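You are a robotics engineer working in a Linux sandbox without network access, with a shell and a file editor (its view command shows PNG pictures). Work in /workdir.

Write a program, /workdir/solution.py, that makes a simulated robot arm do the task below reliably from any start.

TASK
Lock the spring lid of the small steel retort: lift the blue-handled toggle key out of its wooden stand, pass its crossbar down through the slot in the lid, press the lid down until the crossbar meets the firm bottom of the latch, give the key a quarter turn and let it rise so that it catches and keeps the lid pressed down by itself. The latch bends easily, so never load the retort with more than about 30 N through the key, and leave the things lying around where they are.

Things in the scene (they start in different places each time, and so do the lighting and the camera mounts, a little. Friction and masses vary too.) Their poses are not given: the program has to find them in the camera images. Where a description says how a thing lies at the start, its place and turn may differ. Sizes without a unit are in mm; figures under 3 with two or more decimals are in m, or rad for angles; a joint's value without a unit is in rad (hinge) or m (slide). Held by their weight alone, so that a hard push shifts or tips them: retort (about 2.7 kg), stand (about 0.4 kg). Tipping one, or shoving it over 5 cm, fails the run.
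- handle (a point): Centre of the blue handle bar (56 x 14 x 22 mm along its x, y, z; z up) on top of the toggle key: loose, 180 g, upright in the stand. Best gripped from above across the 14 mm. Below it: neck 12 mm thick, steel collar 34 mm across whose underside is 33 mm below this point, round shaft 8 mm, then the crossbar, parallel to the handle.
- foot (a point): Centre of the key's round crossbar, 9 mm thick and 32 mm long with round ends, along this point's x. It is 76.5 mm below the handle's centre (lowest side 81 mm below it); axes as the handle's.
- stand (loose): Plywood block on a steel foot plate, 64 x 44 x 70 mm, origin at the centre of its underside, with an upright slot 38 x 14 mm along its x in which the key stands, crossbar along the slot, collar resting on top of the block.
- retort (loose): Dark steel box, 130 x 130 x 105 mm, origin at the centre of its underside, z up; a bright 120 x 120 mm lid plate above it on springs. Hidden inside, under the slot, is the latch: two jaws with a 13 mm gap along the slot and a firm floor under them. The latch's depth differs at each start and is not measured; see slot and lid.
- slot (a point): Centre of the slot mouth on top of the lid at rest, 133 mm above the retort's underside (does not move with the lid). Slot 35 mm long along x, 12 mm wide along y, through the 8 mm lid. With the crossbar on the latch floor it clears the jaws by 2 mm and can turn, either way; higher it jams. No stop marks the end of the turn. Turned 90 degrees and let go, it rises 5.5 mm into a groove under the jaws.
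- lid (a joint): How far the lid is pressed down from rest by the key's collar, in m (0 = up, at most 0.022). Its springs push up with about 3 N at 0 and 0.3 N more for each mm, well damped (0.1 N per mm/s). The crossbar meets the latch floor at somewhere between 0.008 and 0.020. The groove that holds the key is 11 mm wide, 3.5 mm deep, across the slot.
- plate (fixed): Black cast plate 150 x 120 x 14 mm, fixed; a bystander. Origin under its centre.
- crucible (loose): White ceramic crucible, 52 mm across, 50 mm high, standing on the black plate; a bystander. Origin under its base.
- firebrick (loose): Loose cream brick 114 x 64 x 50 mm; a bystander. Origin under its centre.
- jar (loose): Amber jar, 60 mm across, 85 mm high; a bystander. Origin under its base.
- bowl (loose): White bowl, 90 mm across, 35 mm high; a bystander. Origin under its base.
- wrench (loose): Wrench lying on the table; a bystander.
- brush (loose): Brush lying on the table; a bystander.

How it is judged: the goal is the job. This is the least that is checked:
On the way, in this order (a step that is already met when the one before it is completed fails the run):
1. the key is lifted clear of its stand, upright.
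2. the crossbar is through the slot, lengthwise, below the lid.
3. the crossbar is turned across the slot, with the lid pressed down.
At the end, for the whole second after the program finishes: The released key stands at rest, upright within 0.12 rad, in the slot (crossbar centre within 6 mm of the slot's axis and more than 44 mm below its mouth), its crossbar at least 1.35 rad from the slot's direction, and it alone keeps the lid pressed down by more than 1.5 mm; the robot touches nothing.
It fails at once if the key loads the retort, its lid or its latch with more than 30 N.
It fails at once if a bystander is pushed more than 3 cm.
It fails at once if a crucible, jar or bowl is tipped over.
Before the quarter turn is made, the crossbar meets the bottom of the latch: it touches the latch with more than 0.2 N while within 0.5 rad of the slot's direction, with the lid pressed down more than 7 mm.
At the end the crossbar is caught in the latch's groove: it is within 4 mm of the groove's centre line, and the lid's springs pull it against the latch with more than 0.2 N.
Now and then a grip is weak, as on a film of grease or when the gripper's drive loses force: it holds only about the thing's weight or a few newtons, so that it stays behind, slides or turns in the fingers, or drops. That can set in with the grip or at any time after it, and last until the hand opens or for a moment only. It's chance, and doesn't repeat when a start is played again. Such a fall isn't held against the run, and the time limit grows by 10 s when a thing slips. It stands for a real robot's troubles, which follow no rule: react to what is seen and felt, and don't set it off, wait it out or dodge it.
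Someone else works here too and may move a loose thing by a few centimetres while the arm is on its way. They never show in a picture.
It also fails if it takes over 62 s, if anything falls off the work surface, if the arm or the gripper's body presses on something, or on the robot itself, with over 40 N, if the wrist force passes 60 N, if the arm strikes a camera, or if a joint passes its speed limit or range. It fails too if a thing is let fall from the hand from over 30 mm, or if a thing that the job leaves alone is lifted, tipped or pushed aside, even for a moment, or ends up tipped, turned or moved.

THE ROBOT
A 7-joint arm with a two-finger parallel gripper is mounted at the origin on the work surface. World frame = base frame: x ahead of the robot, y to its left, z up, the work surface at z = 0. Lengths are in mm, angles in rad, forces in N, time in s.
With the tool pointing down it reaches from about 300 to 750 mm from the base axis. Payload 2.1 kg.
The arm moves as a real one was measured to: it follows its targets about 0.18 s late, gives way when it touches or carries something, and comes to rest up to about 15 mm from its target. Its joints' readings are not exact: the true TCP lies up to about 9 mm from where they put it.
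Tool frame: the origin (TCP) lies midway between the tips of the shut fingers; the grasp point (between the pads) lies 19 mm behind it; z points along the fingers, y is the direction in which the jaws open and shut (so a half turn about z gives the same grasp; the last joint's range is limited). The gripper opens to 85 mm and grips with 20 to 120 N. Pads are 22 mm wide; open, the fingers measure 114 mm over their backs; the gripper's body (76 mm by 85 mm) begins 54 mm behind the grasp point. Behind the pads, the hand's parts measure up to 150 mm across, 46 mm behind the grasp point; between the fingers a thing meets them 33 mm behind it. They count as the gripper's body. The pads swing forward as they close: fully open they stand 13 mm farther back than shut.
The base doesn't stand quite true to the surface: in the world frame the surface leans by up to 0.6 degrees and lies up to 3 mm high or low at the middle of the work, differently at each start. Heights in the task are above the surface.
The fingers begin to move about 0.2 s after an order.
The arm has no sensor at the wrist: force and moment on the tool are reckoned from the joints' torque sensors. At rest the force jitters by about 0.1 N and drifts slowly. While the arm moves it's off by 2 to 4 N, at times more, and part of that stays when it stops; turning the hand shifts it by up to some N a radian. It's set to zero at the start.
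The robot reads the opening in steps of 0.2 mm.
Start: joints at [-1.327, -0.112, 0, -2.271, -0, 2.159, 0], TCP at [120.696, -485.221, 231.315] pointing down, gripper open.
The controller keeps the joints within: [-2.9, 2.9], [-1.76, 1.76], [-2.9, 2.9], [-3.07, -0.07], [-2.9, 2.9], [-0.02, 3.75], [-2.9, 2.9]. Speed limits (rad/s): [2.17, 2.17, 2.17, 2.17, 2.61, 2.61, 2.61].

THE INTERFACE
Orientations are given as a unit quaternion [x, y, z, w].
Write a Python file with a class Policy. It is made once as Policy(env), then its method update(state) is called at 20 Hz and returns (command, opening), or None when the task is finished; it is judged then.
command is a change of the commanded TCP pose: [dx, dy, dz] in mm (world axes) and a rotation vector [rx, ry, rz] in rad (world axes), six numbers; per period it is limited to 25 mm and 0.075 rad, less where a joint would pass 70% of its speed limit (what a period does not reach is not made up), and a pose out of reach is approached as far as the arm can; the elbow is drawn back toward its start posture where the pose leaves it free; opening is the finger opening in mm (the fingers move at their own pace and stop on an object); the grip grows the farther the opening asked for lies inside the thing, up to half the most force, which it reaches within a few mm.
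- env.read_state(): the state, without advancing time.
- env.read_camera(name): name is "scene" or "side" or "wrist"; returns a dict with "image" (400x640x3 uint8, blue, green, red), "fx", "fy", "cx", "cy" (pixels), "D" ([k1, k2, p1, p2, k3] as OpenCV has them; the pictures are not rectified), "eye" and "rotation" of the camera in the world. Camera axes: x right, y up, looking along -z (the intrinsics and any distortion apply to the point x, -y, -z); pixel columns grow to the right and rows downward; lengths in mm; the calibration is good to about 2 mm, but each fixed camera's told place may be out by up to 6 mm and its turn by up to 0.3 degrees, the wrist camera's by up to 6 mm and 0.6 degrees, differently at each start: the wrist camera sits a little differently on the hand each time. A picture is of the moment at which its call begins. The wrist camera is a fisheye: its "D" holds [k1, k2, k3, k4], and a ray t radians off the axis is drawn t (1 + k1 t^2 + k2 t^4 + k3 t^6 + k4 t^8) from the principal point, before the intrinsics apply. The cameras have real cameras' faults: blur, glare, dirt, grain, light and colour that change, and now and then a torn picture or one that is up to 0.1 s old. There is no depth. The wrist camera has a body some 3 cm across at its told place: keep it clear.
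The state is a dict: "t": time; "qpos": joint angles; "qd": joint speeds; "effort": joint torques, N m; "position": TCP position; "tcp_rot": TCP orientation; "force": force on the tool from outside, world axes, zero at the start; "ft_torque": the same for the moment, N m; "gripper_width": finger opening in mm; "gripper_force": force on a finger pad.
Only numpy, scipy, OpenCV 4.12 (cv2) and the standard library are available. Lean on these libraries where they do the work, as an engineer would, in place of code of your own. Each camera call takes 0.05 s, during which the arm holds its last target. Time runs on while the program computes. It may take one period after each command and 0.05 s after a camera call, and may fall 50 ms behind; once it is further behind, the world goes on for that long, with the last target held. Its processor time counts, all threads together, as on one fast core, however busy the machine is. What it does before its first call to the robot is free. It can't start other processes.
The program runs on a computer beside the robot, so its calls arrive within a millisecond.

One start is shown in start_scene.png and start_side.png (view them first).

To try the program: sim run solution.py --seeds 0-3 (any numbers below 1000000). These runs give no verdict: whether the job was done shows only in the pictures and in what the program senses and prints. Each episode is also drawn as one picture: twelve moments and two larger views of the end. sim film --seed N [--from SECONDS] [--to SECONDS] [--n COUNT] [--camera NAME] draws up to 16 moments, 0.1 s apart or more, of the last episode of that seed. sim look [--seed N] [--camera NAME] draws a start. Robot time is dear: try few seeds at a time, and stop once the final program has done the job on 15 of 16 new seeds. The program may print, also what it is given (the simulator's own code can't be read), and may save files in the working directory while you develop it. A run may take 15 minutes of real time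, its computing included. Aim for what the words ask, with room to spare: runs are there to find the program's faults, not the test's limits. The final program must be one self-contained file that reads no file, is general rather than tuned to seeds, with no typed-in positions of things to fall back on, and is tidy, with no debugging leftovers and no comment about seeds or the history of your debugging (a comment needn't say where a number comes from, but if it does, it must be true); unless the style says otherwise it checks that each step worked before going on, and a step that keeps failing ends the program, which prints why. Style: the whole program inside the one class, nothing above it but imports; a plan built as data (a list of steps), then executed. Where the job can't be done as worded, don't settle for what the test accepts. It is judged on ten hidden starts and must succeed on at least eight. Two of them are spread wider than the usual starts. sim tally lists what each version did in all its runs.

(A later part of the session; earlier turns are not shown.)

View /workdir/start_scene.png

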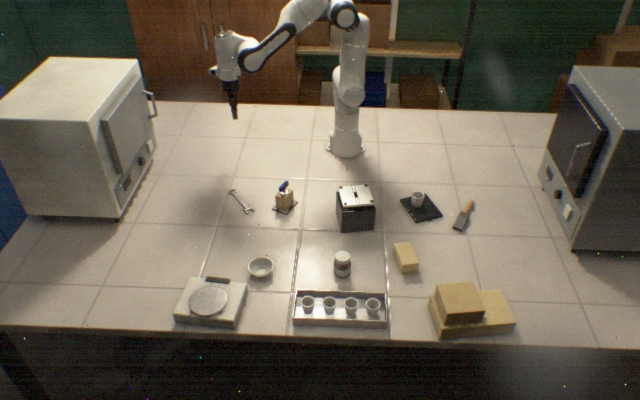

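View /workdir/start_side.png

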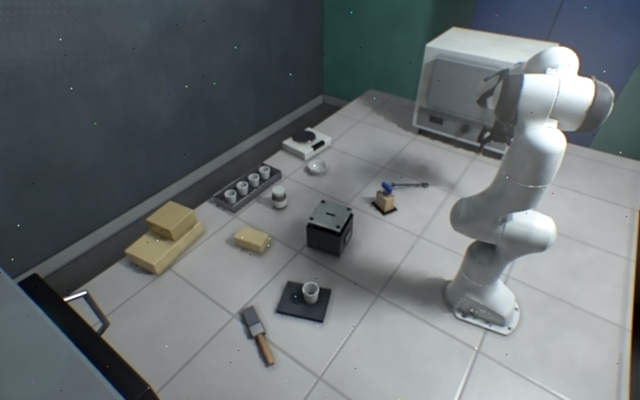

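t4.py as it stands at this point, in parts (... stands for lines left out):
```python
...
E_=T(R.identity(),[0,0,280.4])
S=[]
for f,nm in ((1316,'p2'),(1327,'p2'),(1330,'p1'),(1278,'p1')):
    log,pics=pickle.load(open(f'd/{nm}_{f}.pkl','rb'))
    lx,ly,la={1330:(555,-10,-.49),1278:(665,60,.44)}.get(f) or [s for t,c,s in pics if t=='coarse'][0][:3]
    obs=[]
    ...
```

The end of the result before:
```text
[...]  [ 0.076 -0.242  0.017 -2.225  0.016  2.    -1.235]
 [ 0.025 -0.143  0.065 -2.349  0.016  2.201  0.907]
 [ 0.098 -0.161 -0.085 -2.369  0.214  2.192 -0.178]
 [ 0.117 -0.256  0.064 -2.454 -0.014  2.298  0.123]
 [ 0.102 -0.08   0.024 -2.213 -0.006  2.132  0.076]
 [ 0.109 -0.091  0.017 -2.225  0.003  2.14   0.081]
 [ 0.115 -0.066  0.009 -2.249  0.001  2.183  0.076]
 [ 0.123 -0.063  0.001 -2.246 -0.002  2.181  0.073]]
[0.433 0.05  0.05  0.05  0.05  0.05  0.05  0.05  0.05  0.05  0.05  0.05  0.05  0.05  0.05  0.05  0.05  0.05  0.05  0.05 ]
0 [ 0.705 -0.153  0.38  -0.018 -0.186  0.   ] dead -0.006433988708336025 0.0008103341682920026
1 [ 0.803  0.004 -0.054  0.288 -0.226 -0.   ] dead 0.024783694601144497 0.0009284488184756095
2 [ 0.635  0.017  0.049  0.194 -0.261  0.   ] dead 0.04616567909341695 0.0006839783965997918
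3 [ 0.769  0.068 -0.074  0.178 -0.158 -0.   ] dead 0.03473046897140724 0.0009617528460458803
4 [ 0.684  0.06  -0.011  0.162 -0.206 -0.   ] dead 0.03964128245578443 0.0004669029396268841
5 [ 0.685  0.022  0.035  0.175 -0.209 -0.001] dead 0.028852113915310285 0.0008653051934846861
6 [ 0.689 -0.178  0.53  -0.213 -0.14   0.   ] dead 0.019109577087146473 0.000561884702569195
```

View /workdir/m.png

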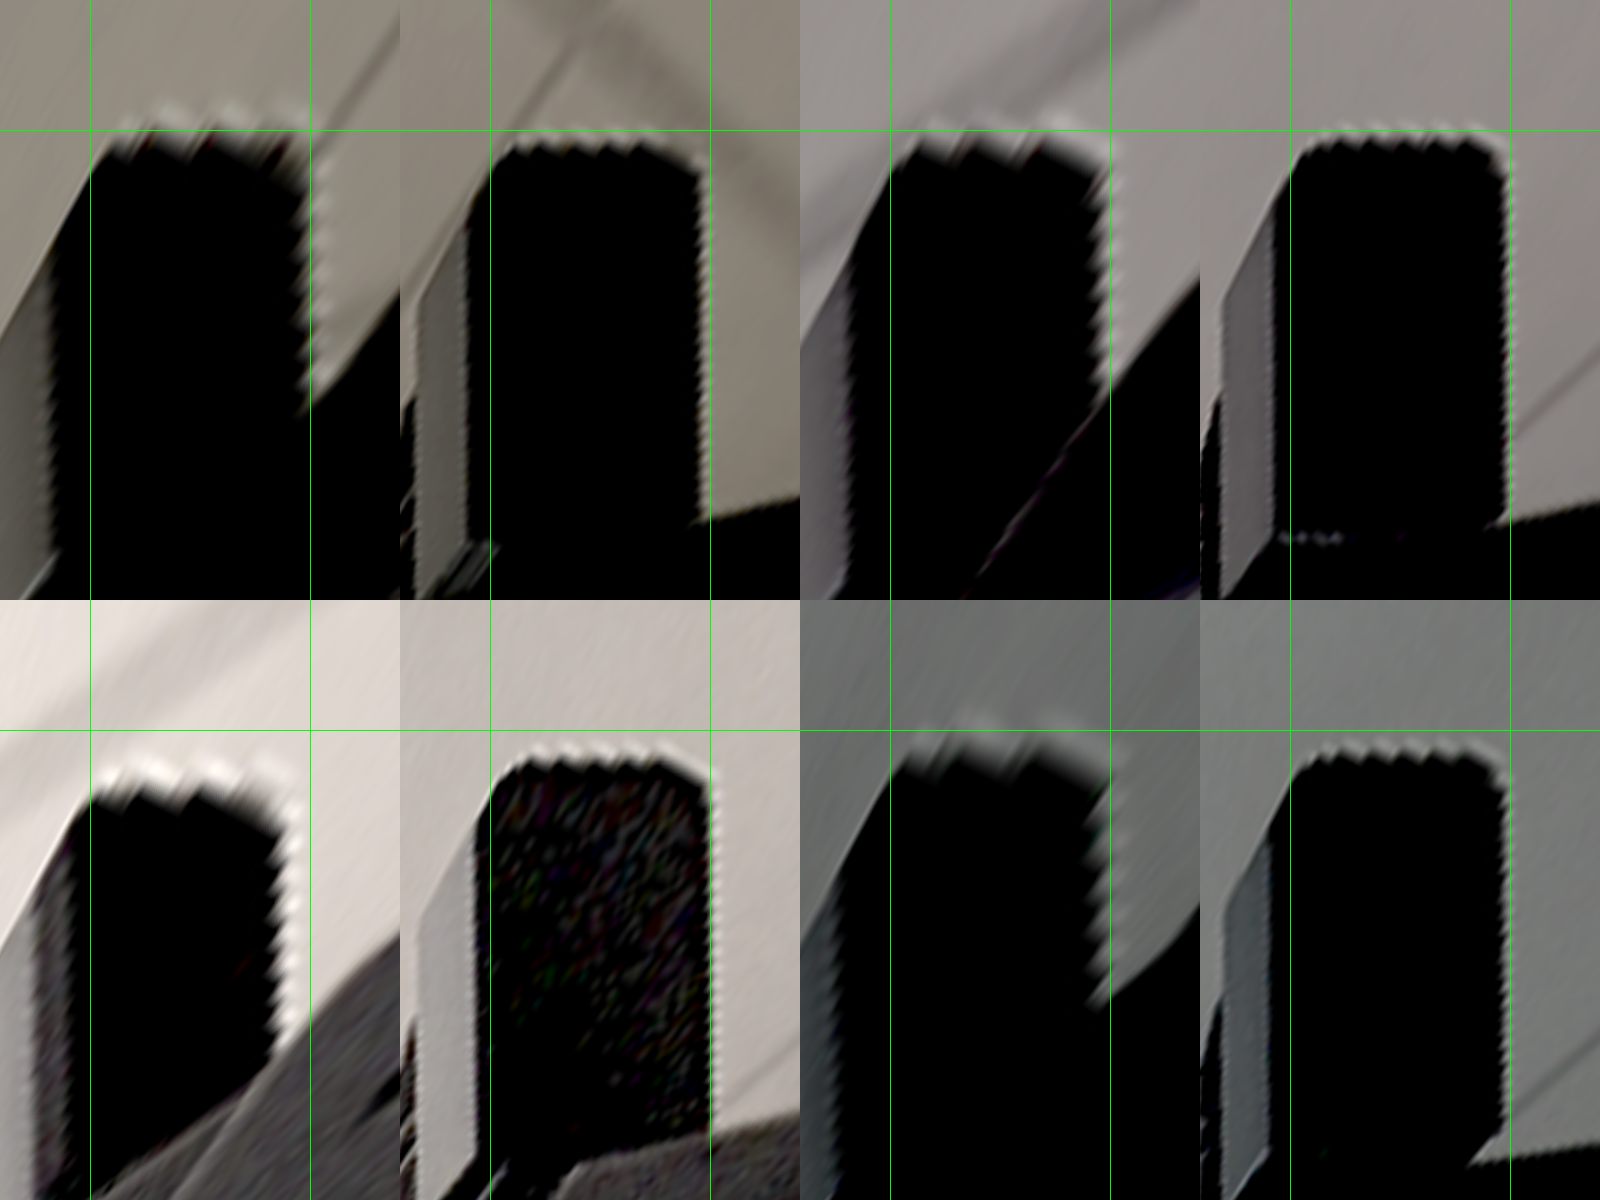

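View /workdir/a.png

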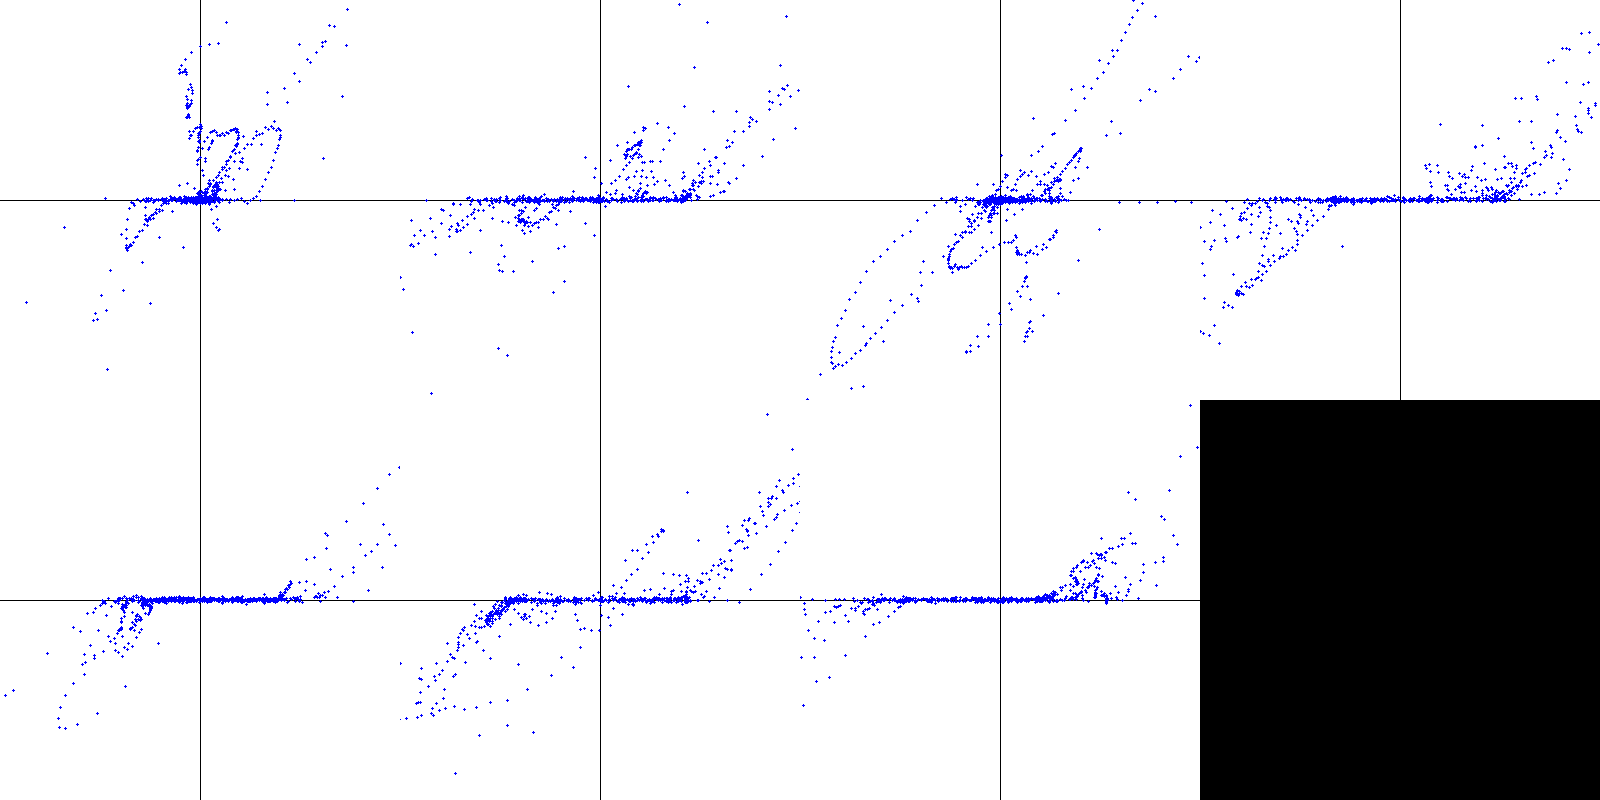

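```bash
cd /workdir; cat > solution.py <<'E'
import itertools
from collections import Counter, deque, namedtuple

import cv2
import numpy as np
from scipy.optimize import least_squares
from scipy.spatial.transform import Rotation


class Policy:
    """Locks the retort's lid with the toggle key.

    The fixed cameras find things roughly. The wrist camera then measures them by fitting
    their outlines, and the latch is found by force. Poses are 4 x 4 matrices in mm; camera
    frames follow OpenCV (y down, looking along z).
    """

    class Failed(Exception):
        """A step's check was not met. `resume` overrides the step at which the plan goes on."""

        def __init__(self, why, resume=None):
            super().__init__(why)
            self.resume = resume

    Step = namedtuple("Step", "name action needed retry_from")
    View = namedtuple("View", "image K D pose hand")
    # A convex body to be fitted: the image to find it in, its points, the number of outline
    # samples, the sign of the contrast going outward (0: either), and which samples can be seen.
    Part = namedtuple("Part", "image body count contrast visible")

    PERIOD = 0.05
    MAX_FAILURES = 4

    # The arm: modified DH rows (a, d, alpha), and the joint readings' offsets as calibrated
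    # from wrist camera views of the lid.
    LINKS = [(0, 333, 0), (0, 0, -90), (0, 316, 90), (82.5, 0, 90), (-82.5, 384, -90), (0, 0, 90), (88, 280.4, 90)]
    JOINT_OFFSETS = np.array([-0.0017, -0.001, 0.0038, -0.0074, 0.0197, -0.0091, -0.0155])
    LAG, GAIN_P, GAIN_I = 0.22, 0.7, 0.2
    OPEN, GRASP_DEPTH, FIRM_GRIP = 85.0, 19.0, 40.0

    # The key (measured down from the handle's centre) and the retort.
    COLLAR, FOOT, KEY_LENGTH = 33.0, 76.5, 81.0
    STAND_HEIGHT, LID_HEIGHT, GROOVE_RISE = 70.0, 133.0, 5.5
    SCREWS = list(itertools.product((-50, 50), repeat=2))
    FLOOR_PUSH, MAX_LOAD = 7.0, 22.0

    def __init__(self, env):
        self.env = env
        self.handle_body = self._rounded_box((28, 7, 11), 2.0)
        self.crossbar_body = self._rounded_box((16, 4.5, 4.5), 4.5) - (0, 0, self.FOOT)
        self.screw_bodies = [self._cylinder(x, y, 7, 3) for x, y in self.SCREWS]
        self.flip = self._pose(rotvec=(np.pi, 0, 0))

        self.state = self.hand = self.target = self.expected = self.commanded = None
        self.bias = np.zeros(6)
        self.servo = np.zeros(6)
        self.opening = self.OPEN
        self.history = deque(maxlen=6)

        self.mount = np.eye(4)  # correction of the wrist camera's told pose, in its own frame
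        self.key = self.slot = None  # poses in the world
        self.grasp = None  # the key's pose in the hand while it is held
        self.key_in_slot = False
        self.free_force = None

        def always():
            return True

        def outside():
            return not self.key_in_slot

        self.plan = [self.Step(*row) for row in (
            ("calibrate", self._calibrate, always, "calibrate"),
            ("survey", self._survey, outside, "survey"),
            ("find key", self._find_key, always, "survey"),
            ("grip", self._grip, always, "find key"),
            ("lift", self._lift, outside, "find key"),
            ("find slot", self._find_slot, outside, "find slot"),
            ("insert", self._insert, outside, "find slot"),
            ("press", self._press, always, "find key"),
            ("turn", self._turn, always, "find key"),
            ("release", self._release, always, "find key"),
            ("inspect", self._inspect, always, "find key"),
        )]
        self.run = self._execute()

    def update(self, state):
        self._sense(state)
        try:
            next(self.run)
        except StopIteration:
            return None
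        return self._command(), self.opening

    def _execute(self):
        names = [step.name for step in self.plan]
        failures = Counter()
        index = 0
        while index < len(self.plan):
            step = self.plan[index]
            try:
                if step.needed():
                    yield from step.action()
                index += 1
            except self.Failed as failure:
                print(f"{self.state['t']:.1f} s: '{step.name}' failed: {failure}")
                failures[step.name] += 1
                if failures[step.name] >= self.MAX_FAILURES:
                    print(f"Giving up: '{step.name}' keeps failing.")
                    return
                index = names.index(failure.resume or step.retry_from)
        print(f"{self.state['t']:.1f} s: the lid is locked.")

    # ---------------------------------------------------------------- steps

    def _calibrate(self):
        """Find how the wrist camera sits on the hand from where it sees the open finger pads."""
        yield
        view = self._view("wrist")
        gray = self._gray(view)
        parts = []
        for side in (-1, 1):
            inner = side * self.state["gripper_width"] / 2
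            pad = [(sign * x, y, z) for sign in (-1, 1) for y in (inner, inner + side * 7.0)
                   for x, z in ((7, -14.3), (10.8, -18), (10.8, -52))]
            parts.append(self.Part(gray, np.array(pad), 110, 1,
                                   lambda p, eye: p[:, 2] > np.where(p[:, 0] > 0, -36, -24)))
        shifts = itertools.product(np.arange(-8, 8.1, 2), np.arange(-8, 8.1, 1.5), (-4, 0, 4))
        start = self._best_start(view, view.hand, parts, list(shifts))
        seen, quality = self._fit(view, start, parts, (4, 4, 4, 0.001, 0.001, 0.01), (4, 3, 2))
        if min(quality) < 0.5:
            raise self.Failed("the finger pads are not seen clearly")
        self.mount = np.linalg.inv(view.pose) @ view.hand @ np.linalg.inv(seen) @ view.pose

    def _survey(self):
        """Find the key and the retort roughly in the fixed cameras."""
        yield
        views = [self._view("scene"), self._view("side")]
        centre, half = (500, 0), (350, 550)
        self.slot = self._search_lid(views, centre, half, self.LID_HEIGHT, 2.5)
        self.key = self._search_key(views, centre, half)

    def _find_key(self):
        """Look at the handle from above with the hand empty."""
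        yield from self._let_go()
        yield from self._move(self._hand_over(self.key, 100))
        yield from self._pause()
        self.key = yield from self._retry(self._see_key)

    def _grip(self):
        for height in (35, 0):
            for _ in range(4):
                goal = self._hand_over(self.key, height)
                yield from self._move(goal, speed=150, guard=self._blocked(12))
                yield from self._settle(1.5 if height == 0 else 4)
                self.key = yield from self._retry(self._see_key)
                error = self._difference(self._hand_over(self.key, height), self.hand)
                if np.linalg.norm(error[:3]) < (2 if height == 0 else 10) and abs(error[5]) < 0.08:
                    break
            else:
                raise self.Failed("the hand does not line up with the handle")
        self.servo[:] = 0
        self.grasp = np.linalg.inv(self.hand) @ self.key
        self.free_force = self._force()
        self.opening = 0.0
        for _ in range(30):
            yield
            if self.state["gripper_width"] < 16 and self.state["gripper_force"] > self.FIRM_GRIP:
                break
        yield from self._wait(0.2)
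        if not self._firm():
            raise self.Failed("the grip is not firm")
        # The pads centre the handle and turn it parallel to themselves.
        pitch = Rotation.from_matrix(self.grasp[:3, :3] @ self.flip[:3, :3]).as_rotvec()[1]
        self.grasp = self._pose((self.grasp[0, 3], 0, self.grasp[2, 3]), (0, pitch, 0)) @ self.flip

    def _lift(self):
        """Draw the key out of the stand, or leave it there if the grip gives way."""
        seated = self.target.copy()
        clear = self.KEY_LENGTH - self.COLLAR
        top = self._raised(seated, self.slot[2, 3] + 20 + self.KEY_LENGTH - self.key[2, 3])

        def slipping():
            return not self._firm() and self.hand[2, 3] < seated[2, 3] + clear - 10

        if (yield from self._move(top, speed=130, stop=slipping, guard=self._blocked(15))):
            if self._holding():
                yield from self._move(seated, speed=100, stop=self._pushing(8))
            raise self.Failed("the grip gave way in the stand")
        yield from self._check_held()

    def _find_slot(self):
        """Carry the key to where the whole lid shows beside the fingers, and measure the lid."""
        lookout = self._key_at(self.slot @ self._pose((25, 0, 0)), self.KEY_LENGTH + 20)
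        yield from self._move(lookout, stop=lambda: not self._holding())
        yield from self._pause()
        yield from self._check_held()
        self.slot = yield from self._retry(self._see_lid)

    def _insert(self):
        """Line the crossbar up over the slot and lower it until the collar nears the lid."""
        for _ in range(5):
            yield from self._move(self._key_at(self.slot, self.KEY_LENGTH + 6), speed=120)
            yield from self._settle(0.8)
            yield from self._check_held()
            self.slot = yield from self._retry(self._see_lid)
            if np.linalg.norm(self._foot()[:2]) < 1.0:
                break
        self.free_force = self._force()
        goal = self._key_at(self.slot, self.COLLAR + 3)
        if (yield from self._move(goal, speed=30, servo=True, stop=self._pushing(5))):
            depth = -self._foot()[2]
            if depth < self.FOOT - self.COLLAR - 4:
                yield from self._move(self._key_at(self.slot, self.KEY_LENGTH + 15), speed=80)
                raise self.Failed(f"the crossbar is caught {depth:.0f} mm below the slot's mouth")
        self.key_in_slot = True

    def _press(self):
        """Press until the force stands well above what the lid's springs account for."""
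        self.servo[:] = (1, 1, 0, 1, 1, 1)
        self.target = self._key_at(self.slot, self.COLLAR, self._key_angle(), self.target[2, 3])
        for _ in range(200):
            depth, load = self._lid_depth(), self._load()
            if not self._firm() or depth > 25:
                yield from self._unload()
                raise self.Failed("the key slides in the fingers")
            if load > min(3 + 0.3 * max(depth, 8) + self.FLOOR_PUSH, self.MAX_LOAD):
                break
            self.target = self._raised(self.target, -12 * self.PERIOD)
            yield
        else:
            yield from self._unload()
            raise self.Failed("the latch's floor is not felt")
        yield from self._wait(0.3)
        if self._lid_depth() < 5:
            yield from self._unload()
            raise self.Failed("the key stops short of the latch's floor")

    def _turn(self):
        """Turn the key about the slot's axis, keeping the crossbar on the floor."""
        angle = self._key_angle()
        side = np.sign(angle) if abs(angle) > 0.3 else np.sign(self.state["qpos"][6]) or 1
        torque = self.state["ft_torque"][2]
        goal = self._key_at(self.slot, self.COLLAR, side * np.pi / 2, self.target[2, 3])

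        def trouble():
            return not self._firm() or abs(self.state["ft_torque"][2] - torque) > 0.6 or self._load() > self.MAX_LOAD + 4

        stopped = yield from self._move(goal, spin=0.6, servo=None, stop=trouble)
        for _ in range(20):
            if stopped or abs(abs(self._key_angle()) - np.pi / 2) < 0.015:
                break
            yield
        if stopped or abs(abs(self._key_angle()) - np.pi / 2) > 0.1:
            yield from self._unload()
            raise self.Failed("the turn was cut short")

    def _release(self):
        yield from self._unload()
        yield from self._let_go()

    def _inspect(self):
        """The free key must stand across the slot, lower than the lid at rest would hold it."""
        yield from self._pause()
        self.key = yield from self._retry(self._see_key)
        offset = np.linalg.inv(self.slot) @ self.key
        depth, across = self.COLLAR - offset[2, 3], np.arccos(min(abs(offset[0, 0]), 1))
        print(f"Key {across:.2f} rad from the slot, {np.hypot(*offset[:2, 3]):.1f} mm off its axis, "
              f"lid down {depth:.1f} mm.")
        if across < 1.42 or abs(offset[0, 3]) > 4 or depth < 0:
            raise self.Failed("the key is not caught in the groove")

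    # ---------------------------------------------------------------- parts of steps

    def _unload(self):
        """Let the springs raise the key until the hand no longer presses."""
        floor = self.hand[2, 3]
        self.target = self._key_at(self.slot, self.COLLAR, self._key_angle(), self.target[2, 3])
        for _ in range(60):
            if self._load() < 2 or self.hand[2, 3] > floor + self.GROOVE_RISE - 1.5:
                break
            self.target = self._raised(self.target, 20 * self.PERIOD)
            yield
        yield from self._wait(0.2)

    def _let_go(self):
        if self.opening == self.OPEN:
            return
        self.servo[:] = 0
        self.opening = self.OPEN
        for _ in range(30):
            if self.state["gripper_width"] > 50:
                break
            yield
        if self.key_in_slot:
            self.key = self.hand @ self.grasp
        self.grasp = None
        yield from self._move(self._raised(self.hand, 45), speed=150)

    def _check_held(self):
        """Measure the key in the hand afresh, as it may have slid or turned."""
        if not self._holding():
            raise self.Failed("the key has left the hand", resume="survey")
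        self.grasp = yield from self._retry(self._see_grasp)

    def _retry(self, measure):
        """Repeat a measurement that a torn or glaring picture may have spoilt."""
        for _ in range(3):
            try:
                return measure()
            except self.Failed:
                yield
        return measure()

    # ---------------------------------------------------------------- what is felt

    def _sense(self, state):
        self.state = state
        self.hand = self._kinematics(state["qpos"])
        if self.target is None:
            self.target, self.expected = self.hand.copy(), self.hand.copy()
            self.commanded = self._told_pose(state)
        self.history.append((state["t"], self.hand, np.array(state["force"])))

    def _force(self, count=6):
        return np.mean([force for _, _, force in list(self.history)[-count:]], axis=0)

    def _load(self):
        """Upward force on the key, relative to when it last hung free."""
        return (self._force(2) - self.free_force)[2]

    def _pushing(self, limit):
        start = self._force()[2]
        return lambda: self._force(2)[2] - start > limit

    def _blocked(self, limit):
        start = self._force()
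        return lambda: np.linalg.norm(self._force(2) - start) > limit

    def _holding(self):
        return 10 < self.state["gripper_width"] < 18

    def _firm(self):
        return self._holding() and self.state["gripper_force"] > self.FIRM_GRIP

    def _key_in_slot_frame(self):
        return np.linalg.inv(self.slot) @ self.hand @ self.grasp

    def _foot(self):
        return self._apply(self._key_in_slot_frame(), np.array([0, 0, -self.FOOT]))

    def _lid_depth(self):
        return self.COLLAR - self._key_in_slot_frame()[2, 3]

    def _key_angle(self):
        return self._yaw(self._key_in_slot_frame())

    # ---------------------------------------------------------------- motion

    def _command(self):
        """Step toward the target. On servoed axes a PI term works against the joints' friction."""
        elapsed = self.state["t"] - self.history[-2][0] if len(self.history) > 1 else self.PERIOD
        error = self._difference(self.expected, self.hand) * self.servo
        limit = np.repeat((20, 0.08), 3)
        self.bias = np.clip(self.bias + self.GAIN_I * error, -limit, limit)
        misreading = self._difference(self._told_pose(self.state), self.hand)
        wanted = self._shifted(self.target, misreading + self.bias + self.GAIN_P * error)
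        step = self._difference(wanted, self.commanded)
        step /= max(1, np.linalg.norm(step[:3]) / 24, np.linalg.norm(step[3:]) / 0.07)
        self.commanded = self._shifted(self.commanded, step)
        share = 1 - np.exp(-elapsed / self.LAG)
        self.expected = self._shifted(self.expected, share * self._difference(self.target, self.expected))
        return step

    def _move(self, goal, speed=260, spin=0.8, servo=False, stop=None, guard=None):
        """Move the target smoothly to the goal. Returns True if `stop` ended the move early."""
        if servo is not None:
            self.servo[:] = servo
        start = self.target
        way = self._difference(goal, start)
        duration = 0.15 + 1.2 * np.hypot(np.linalg.norm(way[:3]) / speed, np.linalg.norm(way[3:]) / spin)
        count = int(duration / self.PERIOD)
        pace = np.minimum(1, 4 * np.minimum(np.arange(1, count + 1), np.arange(count, 0, -1)) / count)
        for share in np.cumsum(pace) / pace.sum():
            self.target = self._shifted(start, share * way)
            if not self.servo.any() and np.linalg.norm(way[:3]) > 8:
                self.bias *= 0.8
            yield
            if guard and guard():
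                self.target = self._raised(self.hand, 10)
                raise self.Failed("something is in the way")
            if stop and stop():
                return True
        return False

    def _wait(self, seconds):
        for _ in range(round(seconds / self.PERIOD)):
            yield

    def _still(self):
        change = self._difference(self.hand, self.history[-3][1])
        return np.linalg.norm(change[:3]) < 0.6 and np.linalg.norm(change[3:]) < 0.004

    def _pause(self):
        """Wait for the arm to stop, so that a late picture still matches the joint readings."""
        yield from self._wait(0.2)
        for _ in range(20):
            if self._still():
                return
            yield

    def _settle(self, tolerance):
        yield from self._wait(0.15)
        self.servo[:] = 1
        for _ in range(40):
            error = self._difference(self.target, self.hand)
            if (self._still() and np.linalg.norm(error[:3] * (1, 1, 0.5)) < tolerance
                    and np.linalg.norm(error[3:]) < 0.012 * tolerance):
                return
            yield

    def _hand_over(self, key, height):
        """The hand's pose `height` above its grip on a standing key."""
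        return self._raised(key, height - self.GRASP_DEPTH) @ self.flip

    def _key_at(self, place, height, angle=0.0, hand_height=None):
        """The hand's pose that holds the handle `height` over a place, turned by `angle`."""
        pose = place @ self._pose((0, 0, height), (0, 0, angle)) @ np.linalg.inv(self.grasp)
        if hand_height is not None:
            pose[2, 3] = hand_height
        return pose

    # ---------------------------------------------------------------- what is seen

    def _view(self, name):
        state = self.env.read_state()
        shot = self.env.read_camera(name)
        hand = self._kinematics(state["qpos"])
        pose = self._pose(shot["eye"], Rotation.from_quat(shot["rotation"]).as_rotvec()) @ self.flip
        if name == "wrist":
            pose = hand @ np.linalg.inv(self._told_pose(state)) @ pose @ self.mount
        matrix = np.array([[shot["fx"], 0, shot["cx"]], [0, shot["fy"], shot["cy"]], [0, 0, 1]])
        return self.View(shot["image"], matrix, np.array(shot["D"], float), pose, hand)

    def _see_key(self):
        """The pose of the standing key, from the outline of its handle."""
        view = self._view("wrist")
        height = self.key[2, 3]
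        points = self._grid(self.key[:2, 3], (110, 110), height + 5, 1.0)
        spot = points[self._blue_patch(self._top_view(view, points), 300)]
        length = np.linalg.eigh(np.cov(spot[:, :2].T))[1][:, 1]
        yaw = self._facing(np.arctan2(length[1], length[0]), self._yaw(view.hand))
        start = self._pose((*spot[:, :2].mean(axis=0), height), (0, 0, yaw))
        parts = [self.Part(self._blue(view), self.handle_body, 100, -1, self._handle_edges)]
        key, quality = self._fit(view, start, parts, (10, 10, 10, 1e-4, 1e-4, 0.2), (10, 6, 3, 2))
        if quality[0] < 0.7:
            raise self.Failed("no upright handle is seen")
        return key

    def _see_grasp(self):
        """The key's pose in the hand, from the near ends of its handle and crossbar."""
        view = self._view("wrist")
        handle = self.Part(self._blue(view), self.handle_body, 160, -1,
                           lambda p, eye: self._handle_edges(p, eye) & (p[:, 0] < -12))
        crossbar = self.Part(self._gray(view), self.crossbar_body, 70, 0, lambda p, eye: p[:, 0] < -9)
        key, _ = self._fit(view, view.hand @ self.grasp, [handle], (3, 0.3, 1, 1e-4, 0.004, 1e-3), (10, 5, 3))
        key, quality = self._fit(view, key, [handle, crossbar], (2, 0.3, 0.5, 0.005, 0.015, 1e-3), (4, 2))
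        if quality[0] < 0.5:
            raise self.Failed("the handle is not seen between the fingers")
        return np.linalg.inv(view.hand) @ key

    def _see_lid(self):
        """The slot's pose, from the outlines of the slot and the four screw heads."""
        view = self._view("wrist")
        start = self._search_lid([view], self.slot[:2, 3], (150, 150), self.slot[2, 3], 2.0)
        start = self._pose(start[:3, 3], (0, 0, self._facing(self._yaw(start), self._yaw(self.slot))))
        gray = self._gray(view)
        parts = [self.Part(gray, body, 24, 1, None) for body in self.screw_bodies]
        parts.append(self.Part(gray, self._rounded_box((17.5, 6, 0), 0), 60, 1, lambda p, eye: p[:, 0] < -4))
        slot, quality = self._fit(view, start, parts, (10, 10, 10, 0.003, 0.003, 0.1), (8, 4, 2))
        if sorted(quality[:4])[1] < 0.5 or quality[4] < 0.4:
            raise self.Failed("the lid is not seen clearly")
        return slot

    @staticmethod
    def _handle_edges(points, eye):
        """Leave out the lower edges of the long sides: seen at a glancing angle they lose their colour."""
        return (points[:, 2] > 0) | (np.abs(points[:, 1]) < 5.5) | (points[:, 1] * eye[1] < 0)

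    def _search_lid(self, views, centre, half, height, scale):
        """Search top views for the lid's pattern: four dark screws around a dark slot."""
        points = self._grid(centre, half, height, scale)
        size = int(22 / scale) | 1
        maps = []
        for view in views:
            gray = cv2.cvtColor(self._top_view(view, points), cv2.COLOR_BGR2GRAY).astype(np.float32)
            gray = cv2.GaussianBlur(np.log(gray + 10), (0, 0), 0.8)
            dark = cv2.morphologyEx(gray, cv2.MORPH_BLACKHAT, np.ones((size, size), np.uint8))
            dark = np.log(np.minimum(cv2.GaussianBlur(dark, (0, 0), 2.5 / scale), 0.6) + 0.04)
            maps.append(np.pad(dark, 40, constant_values=np.log(0.04)))
        marks = [(*screw, 1) for screw in self.SCREWS] + [(x, 0, 0.7) for x in (-12, 0, 12)]
        marks += [(x, y, -0.4) for x in (-12, 12) for y in (-16, 16)] + [(0, y, -0.4) for y in (-16, 16)]
        rows, columns = points.shape[:2]
        best_score, best = -np.inf, None
        for yaw in np.arange(0, np.pi, 0.07):
            turn = self._pose(rotvec=(0, 0, yaw))[:2, :2]
            total = 0
            for dark in maps:
                score = np.zeros((rows, columns), np.float32)
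                for x, y, weight in marks:
                    row, column = 40 + np.round(turn @ (x, y) / scale).astype(int)
                    score += weight * dark[row:row + rows, column:column + columns]
                # Several cameras disagree by some millimetres.
                total = total + (score if len(maps) == 1 else cv2.dilate(score, np.ones((7, 7))) + 0.1 * score)
            if total.max() > best_score:
                best_score, best = total.max(), (points.reshape(-1, 3)[total.argmax()], yaw)
        place, yaw = best
        return self._pose(place, (0, 0, self._facing(yaw, np.arctan2(place[1], place[0]))))

    def _search_key(self, views, centre, half):
        """The place at the standing handle's height that looks blue in both fixed cameras."""
        points = self._grid(centre, half, self.STAND_HEIGHT + self.COLLAR, 2.5)
        score = 1
        for view in views:
            score = score * cv2.GaussianBlur(np.maximum(self._blueness(self._top_view(view, points)) - 0.1, 0), (0, 0), 2)
        if score.max() < 1e-3:
            raise self.Failed("the key is not seen standing")
        peak = points.reshape(-1, 3)[score.argmax()]
        spot = points[(score > 0.3 * score.max()) & (np.linalg.norm(points - peak, axis=2) < 50)]
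        length = np.linalg.eigh(np.cov(spot[:, :2].T))[1][:, 1]
        yaw = self._facing(np.arctan2(length[1], length[0]), np.arctan2(peak[1], peak[0]))
        return self._pose(spot.mean(axis=0), (0, 0, yaw))

    def _blue_patch(self, image, least_area):
        mask = (self._blueness(cv2.GaussianBlur(image, (0, 0), 1)) > 0.25).astype(np.uint8)
        count, labels, stats, _ = cv2.connectedComponentsWithStats(mask)
        if count < 2 or stats[1:, cv2.CC_STAT_AREA].max() < least_area:
            raise self.Failed("the blue handle is not seen")
        return labels == 1 + stats[1:, cv2.CC_STAT_AREA].argmax()

    @staticmethod
    def _blueness(image):
        """Excess of blue relative to brightness, with the light's colour taken out."""
        light = np.percentile(image[::4, ::4].reshape(-1, 3), 70, axis=0) + 1
        colour = image / light.astype(np.float32)
        return (colour[..., 0] - colour[..., 1:].max(axis=2)) / (colour.mean(axis=2) + 0.2)

    @staticmethod
    def _blue(view):
        colour = cv2.GaussianBlur(view.image.astype(np.float32), (0, 0), 0.7)
        return colour[..., 0] - (colour[..., 1] + colour[..., 2]) / 2

    @staticmethod
    def _gray(view):
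        return cv2.GaussianBlur(cv2.cvtColor(view.image, cv2.COLOR_BGR2GRAY).astype(np.float32), (0, 0), 0.7)

    @staticmethod
    def _grid(centre, half, height, scale):
        x, y = np.meshgrid(*[np.arange(c - h, c + h, scale) for c, h in zip(centre, half)], indexing="ij")
        return np.dstack([x, y, np.full_like(x, height)])

    def _top_view(self, view, points):
        """The picture as it falls on a grid of world points."""
        coarse = cv2.resize(points, None, fx=0.25, fy=0.25)
        pixels = self._project(view, np.eye(4), coarse.reshape(-1, 3)).reshape(*coarse.shape[:2], 2)
        pixels = cv2.resize(pixels.astype(np.float32), None, fx=4, fy=4)
        pixels = cv2.copyMakeBorder(pixels, 0, 4, 0, 4, cv2.BORDER_REPLICATE)[:points.shape[0], :points.shape[1]]
        return cv2.remap(view.image, pixels, None, cv2.INTER_LINEAR)

    def _project(self, view, pose, points):
        local = self._apply(np.linalg.inv(view.pose) @ pose, points)
        project = cv2.fisheye.projectPoints if len(view.D) == 4 else cv2.projectPoints
        return project(local[None], np.zeros(3), np.zeros(3), view.K, view.D)[0].reshape(-1, 2)

    def _outline(self, view, pose, part):
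        """The visible points on a part's outline, and the outward normals in the picture."""
        to_camera = np.linalg.inv(view.pose) @ pose
        local = self._apply(to_camera, part.body)
        hull = cv2.convexHull((1000 * local[:, :2] / local[:, 2:]).astype(np.float32), returnPoints=False)[:, 0]
        loop = part.body[np.append(hull, hull[0])]
        arc = np.append(0, np.cumsum(np.linalg.norm(np.diff(self._project(view, pose, loop), axis=0), axis=1)))
        samples = np.linspace(0, arc[-1], part.count, endpoint=False)
        behind, points, ahead = (np.stack([np.interp((samples + shift) % arc[-1], arc, axis) for axis in loop.T], axis=1)
                                 for shift in (-1, 0, 1))
        tangents = self._project(view, pose, ahead) - self._project(view, pose, behind)
        normals = tangents[:, ::-1] * (1, -1) / np.linalg.norm(tangents, axis=1, keepdims=True)
        keep = part.visible(points, np.linalg.inv(to_camera)[:3, 3]) if part.visible else slice(None)
        return points[keep], normals[keep]

    @staticmethod
    def _contrast(part, pixels, normals):
        """The image's step along the normals, positive where it has the part's sign."""
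        outer, inner = (cv2.remap(part.image, (pixels + side * normals).astype(np.float32), None, cv2.INTER_LINEAR)
                        for side in (0.75, -0.75))
        return part.contrast * (outer - inner) if part.contrast else np.abs(outer - inner)

    def _best_start(self, view, pose, parts, moves):
        """Of the given small moves of a pose, the one that lays the outlines on the most contrast."""
        poses = [pose @ self._pose(move[:3], move[3:] or (0, 0, 0)) for move in moves]
        score = 0
        for part in parts:
            points, normals = self._outline(view, pose, part)
            moved = np.concatenate([self._apply(candidate, points) for candidate in poses])
            pixels = self._project(view, np.eye(4), moved).reshape(len(poses), -1, 2)
            score = score + np.sqrt(np.maximum(self._contrast(part, pixels, normals), 0)).mean(axis=1)
        return poses[score.argmax()]

    def _fit(self, view, start, parts, freedom, reaches):
        """Fit a pose to the edges found within `reaches` pixels of the parts' outlines.

        `freedom` is how far each of the six coordinates is likely to be from `start`.
        Returns the pose and, for each part, the share of its outline that lies on an edge.
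        """
        freedom = np.array(freedom, float)
        change = np.zeros(6)

        def moved(change):
            return start @ self._pose(change[:3] * freedom[:3], change[3:] * freedom[3:])

        for reach in reaches:
            pose, offsets, found = moved(change), np.arange(-reach, reach + 0.1, 0.25), []
            for part in parts:
                points, normals = self._outline(view, pose, part)
                if len(points) == 0:
                    raise self.Failed("an outline is out of sight")
                lines = self._project(view, pose, points)[:, None] + offsets[:, None] * normals[:, None]
                contrast = cv2.GaussianBlur(self._contrast(part, lines, normals[:, None]), (7, 1), 1.5)
                best, strength = contrast.argmax(axis=1), contrast.max(axis=1)
                valid = (best > 0) & (best < len(offsets) - 1) & (strength > max(0.2 * np.percentile(strength, 75), 1.5))
                found.append((points, normals, lines[np.arange(len(best)), best], valid))
            points, normals, edges, valid = map(np.concatenate, zip(*found))

            def misfit(change):
                return ((self._project(view, moved(change), points) - edges) * normals).sum(axis=1)

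            def residuals(change):
                scaled = misfit(change)[valid] / max(reach / 4, 0.5)
                return np.append(np.sign(scaled) * np.sqrt(np.log1p(scaled ** 2)), change)

            change = least_squares(residuals, change, max_nfev=10, ftol=1e-3).x
        good = np.split(valid & (np.abs(misfit(change)) < 1), np.cumsum([len(entry[0]) for entry in found])[:-1])
        return moved(change), [share.mean() for share in good]

    # ---------------------------------------------------------------- geometry

    def _kinematics(self, joints):
        pose = np.eye(4)
        for (a, d, alpha), angle in zip(self.LINKS, joints + self.JOINT_OFFSETS):
            pose = pose @ self._pose((a, 0, 0), (np.radians(alpha), 0, 0)) @ self._pose((0, 0, d), (0, 0, angle))
        return pose

    def _told_pose(self, state):
        return self._pose(state["position"], Rotation.from_quat(state["tcp_rot"]).as_rotvec())

    @staticmethod
    def _pose(position=(0, 0, 0), rotvec=(0, 0, 0)):
        pose = np.eye(4)
        pose[:3, :3] = cv2.Rodrigues(np.array(rotvec, float))[0]
        pose[:3, 3] = position
        return pose

    @staticmethod
    def _apply(pose, points):
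        return points @ pose[:3, :3].T + pose[:3, 3]

    @staticmethod
    def _difference(pose, other):
        """The shift and the rotation vector, in world axes, that take `other` to `pose`."""
        turn = Rotation.from_matrix(pose[:3, :3] @ other[:3, :3].T)
        return np.append(pose[:3, 3] - other[:3, 3], turn.as_rotvec())

    def _shifted(self, pose, change):
        result = self._pose(pose[:3, 3] + change[:3], change[3:])
        result[:3, :3] = result[:3, :3] @ pose[:3, :3]
        return result

    def _raised(self, pose, height):
        return self._pose((0, 0, height)) @ pose

    @staticmethod
    def _yaw(pose):
        return np.arctan2(pose[1, 0], pose[0, 0])

    @staticmethod
    def _facing(yaw, direction):
        """The yaw, or its opposite, whichever is nearer the direction."""
        return direction + (yaw - direction + np.pi / 2) % np.pi - np.pi / 2

    @staticmethod
    def _rounded_box(half, radius):
        corners = np.array(list(itertools.product((-1, 1), repeat=3))) * (np.array(half) - radius)
        ball = np.array([p for p in itertools.product(range(-3, 4), repeat=3) if max(map(abs, p)) == 3])
        ball = radius * ball / np.linalg.norm(ball, axis=1, keepdims=True)
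        return np.unique((corners[:, None] + ball).reshape(-1, 3), axis=0)

    @staticmethod
    def _cylinder(x, y, radius, height):
        return np.array([(x + radius * np.cos(angle), y + radius * np.sin(angle), z)
                         for angle in np.linspace(0, 2 * np.pi, 32, endpoint=False) for z in (0, height)])
E
cat > off.py <<'E'
# offline harness
from sheet import *
import importlib,solution,time
class Env:
    def read_state(s): return s.st
    def read_camera(s,n): return s.c[n]
def show(M): return np.r_[M[:3,3],R.from_matrix(M[:3,:3]).as_euler('xyz')]
def drawfit(P,view,pose,parts,txt='',size=320):
    U=np.concatenate([P._project(view,pose,P._outline(view,pose,p)[0]) for p in parts])
    w=(U.max(0)-U.min(0)).max()+24;lo=(U.max(0)+U.min(0))/2-w/2;k=size/w
    im=cv2.warpAffine(gam(view.image),np.float32([[k,0,-lo[0]*k],[0,k,-lo[1]*k]]),(size,size),flags=cv2.INTER_CUBIC)
    for u in U: x,y=((u-lo)*k).round().astype(int);im[y:y+2,x:x+2]=(0,255,0)
    cv2.putText(im,txt,(3,14),0,.45,(0,0,255),1);return im
class Pol(solution.Policy):
    ims=[]
    def _fit(s,view,start,parts,fr,re):
        p,q=super()._fit(view,start,parts,fr,re);s.q=np.round(q,2);s.ims.append(drawfit(s,view,p,parts,str(s.q)));return p,q
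def drain(g):
    for _ in g: pass
E
cat > t6.py <<'E'
from off import *
_,CAL=pickle.load(open('cal.pkl','rb'))
for f,nm in ((1316,'p2'),(1327,'p2'),(1330,'p1'),(1278,'p1')):
    log,pics=pickle.load(open(f'd/{nm}_{f}.pkl','rb'));e=Env();P=Pol(e)
    e.c=dict(zip(('scene','side','wrist'),[p[1] for p in pics[:3]]));e.st=pics[2][2];P._sense(e.st)
    t=time.time();drain(P._calibrate());v=P._view('wrist');X=np.linalg.inv(v.hand)@v.pose
    print(f,'cam',P._difference(X,CAL[f]),P.q,time.time()-t, P._difference(X,X@np.linalg.inv(P.mount)))
    t=time.time();drain(P._survey());print(show(P.slot),show(P.key),time.time()-t)
    for tag,c,st in pics[3:]:
        if c is None or len(c['D'])!=4: continue
        e.c={'wrist':c};e.st=st;P._sense(st);t=time.time()
        try:
            if tag in('k230','k140','k90'): P.key=P._see_key();print(tag,show(P.key),P.q,time.time()-t);g=np.linalg.inv(P.hand)@P.key
            if tag in('grip','lift','over') and (f==1278 or tag=='grip'):
                P.grasp=P._pose((g[0,3],0,g[2,3]))@P.flip;print(tag,show(P._see_grasp()),P.q)
            if tag in('lid','l230','l200','l200r','over'): s=P._see_lid();print(tag,show(s),P.q,time.time()-t);P.ims.pop()
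        except P.Failed as x: print(tag,x,P.q)
sheet(Pol.ims,6)
E
python3 t6.py
```

View /workdir/m.png

```text
1316 cam [-0.188  0.517 -0.845  0.003  0.001 -0.003] [0.98 1.  ] 0.03740334510803223 [-5.422  3.076 -0.752 -0.    -0.    -0.007]
[642.5   -27.5   133.      0.      0.     -0.412] [ 586.155 -275.534  103.       0.       0.      -0.543] 0.10889363288879395
lid [637.98  -36.447 133.195   0.002  -0.002  -0.408] [1.   1.   0.88 0.88 1.  ] 0.041750192642211914
lid [638.283 -36.081 133.761   0.001  -0.001  -0.409] [1.   1.   0.88 1.   1.  ] 0.0389251708984375
lid the lid is not seen clearly [0.42 0.46 0.83 1.   0.92]
lid [653.986 -45.653 133.503   0.002  -0.     -0.408] [0.92 0.92 1.   0.96 1.  ] 0.036728858947753906
lid [653.829 -45.322 133.376   0.001  -0.     -0.408] [0.96 0.88 1.   1.   1.  ] 0.034767866134643555
lid [654.633 -45.655 133.214   0.002  -0.001  -0.409] [1.   0.96 0.88 0.92 1.  ] 0.03728985786437988
lid [654.705 -46.139 133.438   0.002  -0.002  -0.407] [1.   0.83 1.   0.88 1.  ] 0.03501725196838379
lid [654.619 -45.849 133.281   0.002  -0.001  -0.41 ] [0.88 0.92 0.79 0.96 1.  ] 0.03425264358520508
lid [654.617 -45.576 132.751   0.003  -0.     -0.408] [1.   0.83 1.   0.58 1.  ] 0.03695797920227051
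lid [654.81  -45.393 133.615   0.001  -0.002  -0.41 ] [0.83 0.71 0.75 0.96 1.  ] 0.036748647689819336
lid [654.429 -45.727 132.948   0.003  -0.001  -0.408] [1.   0.96 0.96 1.   1.  ] 0.033477067947387695
lid the lid is not seen clearly [0.04 0.21 0.17 0.25 0.4 ]
lid [654.409 -45.57  133.653   0.002  -0.001  -0.408] [0.88 0.96 1.   0.96 1.  ] 0.03216838836669922
lid [654.839 -45.393 133.066   0.002  -0.001  -0.409] [0.96 1.   0.92 1.   1.  ] 0.032193660736083984
lid [655.163 -45.663 133.411   0.     -0.001  -0.409] [1.   1.   0.88 1.   1.  ] 0.03132176399230957
1327 cam [-0.371 -0.698 -0.513 -0.004  0.004  0.002] [1. 1.] 0.030861377716064453 [-0.296  1.738  2.738  0.    -0.     0.002]
[472.5   52.5  133.     0.     0.     0.07] [ 463.75  -225.04   103.       0.       0.      -0.456] 0.09614276885986328
lid [455.777  72.636 130.255  -0.001  -0.005   0.078] [1.   0.88 1.   0.71 1.  ] 0.03422284126281738
lid [456.407  72.204 129.509  -0.     -0.001   0.079] [1.   1.   1.   0.96 1.  ] 0.037238359451293945
lid the lid is not seen clearly [0.33 0.38 0.21 0.21 0.72]
lid [455.82   73.381 130.267   0.003  -0.003   0.081] [1.   0.67 0.88 0.88 0.96] 0.03287982940673828
lid [456.37   73.728 130.141   0.001  -0.001   0.08 ] [1.   0.96 1.   1.   1.  ] 0.03380441665649414
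lid [455.789  72.708 130.116  -0.002  -0.004   0.079] [1.   0.92 0.83 0.88 1.  ] 0.03557324409484863
lid [455.088  72.498 129.959  -0.001  -0.003   0.078] [1.   0.92 0.83 0.79 1.  ] 0.034297943115234375
lid [455.697  72.269 130.152  -0.001  -0.002   0.079] [0.88 0.96 1.   0.96 1.  ] 0.03538084030151367
lid [455.744  72.993 129.93   -0.002  -0.005   0.08 ] [1.   0.92 0.83 0.79 1.  ] 0.03466296195983887
lid [456.101  72.617 129.913  -0.001  -0.002   0.08 ] [1.   0.96 1.   0.   1.  ] 0.03383278846740723
lid [455.566  72.738 130.08   -0.001  -0.006   0.078] [1.   0.96 0.96 1.   1.  ] 0.03390216827392578
lid the lid is not seen clearly [0.12 0.21 0.42 1.   0.64]
lid [455.979  72.576 129.746  -0.001  -0.003   0.079] [0.96 0.96 0.88 1.   1.  ] 0.03134274482727051
lid [455.815  72.475 130.603  -0.001  -0.003   0.08 ] [1.   0.92 0.96 0.5  1.  ] 0.03161478042602539
lid [455.791  72.658 130.263  -0.002  -0.004   0.079] [0.92 0.92 1.   0.79 1.  ] 0.0334322452545166
1330 cam [ 0.527 -0.756  2.099 -0.004  0.001  0.008] [0.89 1.  ] 0.02793288230895996 [-3.762  2.966  2.296  0.    -0.     0.007]
[535.     -2.5   133.      0.      0.     -0.482] [ 468.671 -231.284  103.       0.       0.       0.191] 0.09882783889770508
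k230 [ 482.835 -239.33    95.928    0.       0.       0.268] [1.] 0.027584314346313477
l230 [546.918  -8.681 136.004   0.      0.001  -0.49 ] [1.   0.92 1.   1.   1.  ] 0.03221940994262695
l200 [547.015  -8.472 136.086  -0.001   0.001  -0.49 ] [1.   0.96 1.   1.   1.  ] 0.0344853401184082
l200r [547.514  -7.84  136.356   0.003  -0.002  -0.489] [0.83 1.   1.   0.96 1.  ] 0.03040623664855957
k140 [ 481.687 -238.252  100.03    -0.       0.       0.269] [0.97] 0.02473163604736328
k90 [ 481.111 -237.764  101.797   -0.      -0.       0.269] [0.92] 0.028044700622558594
grip [ 12.392  -0.29  -14.025   3.134   0.005   0.   ] [0.78 0.58]
over [546.952  -8.599 136.059  -0.002  -0.     -0.49 ] [1. 1. 1. 1. 1.] 0.029624223709106445
1278 cam [ 0.14  -1.049  0.654 -0.003  0.002  0.006] [1.   0.98] 0.03014230728149414 [-3.166 -2.868  1.045  0.    -0.     0.006]
[657.5   70.   133.     0.     0.     0.42] [ 598.671 -283.73   103.       0.       0.      -0.134] 0.10243535041809082
k230 [ 601.845 -288.15    95.717   -0.       0.      -0.122] [1.] 0.02463674545288086
l230 [657.375  66.357 133.15    0.     -0.      0.444] [1.   0.88 1.   0.75 1.  ] 0.03324246406555176
l200 [657.306  66.385 133.153  -0.      0.      0.444] [1.   0.83 1.   0.75 1.  ] 0.03195643424987793
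l200r [656.947  66.686 133.06    0.001   0.001   0.445] [0.83 0.79 1.   0.38 1.  ] 0.03284645080566406
k140 [ 600.865 -287.942   99.676    0.       0.      -0.118] [0.84] 0.027856111526489258
k90 [ 600.108 -286.002  102.572   -0.      -0.      -0.105] [0.76] 0.027695178985595703
grip [  2.652  -1.053 -14.306  -3.141  -0.017   0.   ] [0.7  0.53]
lift [  3.035  -0.799 -13.92    3.14    0.023   0.   ] [0.78 0.58]
over [  3.052  -0.779 -13.844   3.137   0.033  -0.   ] [0.95 0.63]
over [657.489  66.231 133.188   0.      0.      0.443] [1.   0.79 0.96 0.83 0.8 ] 0.0720362663269043
```

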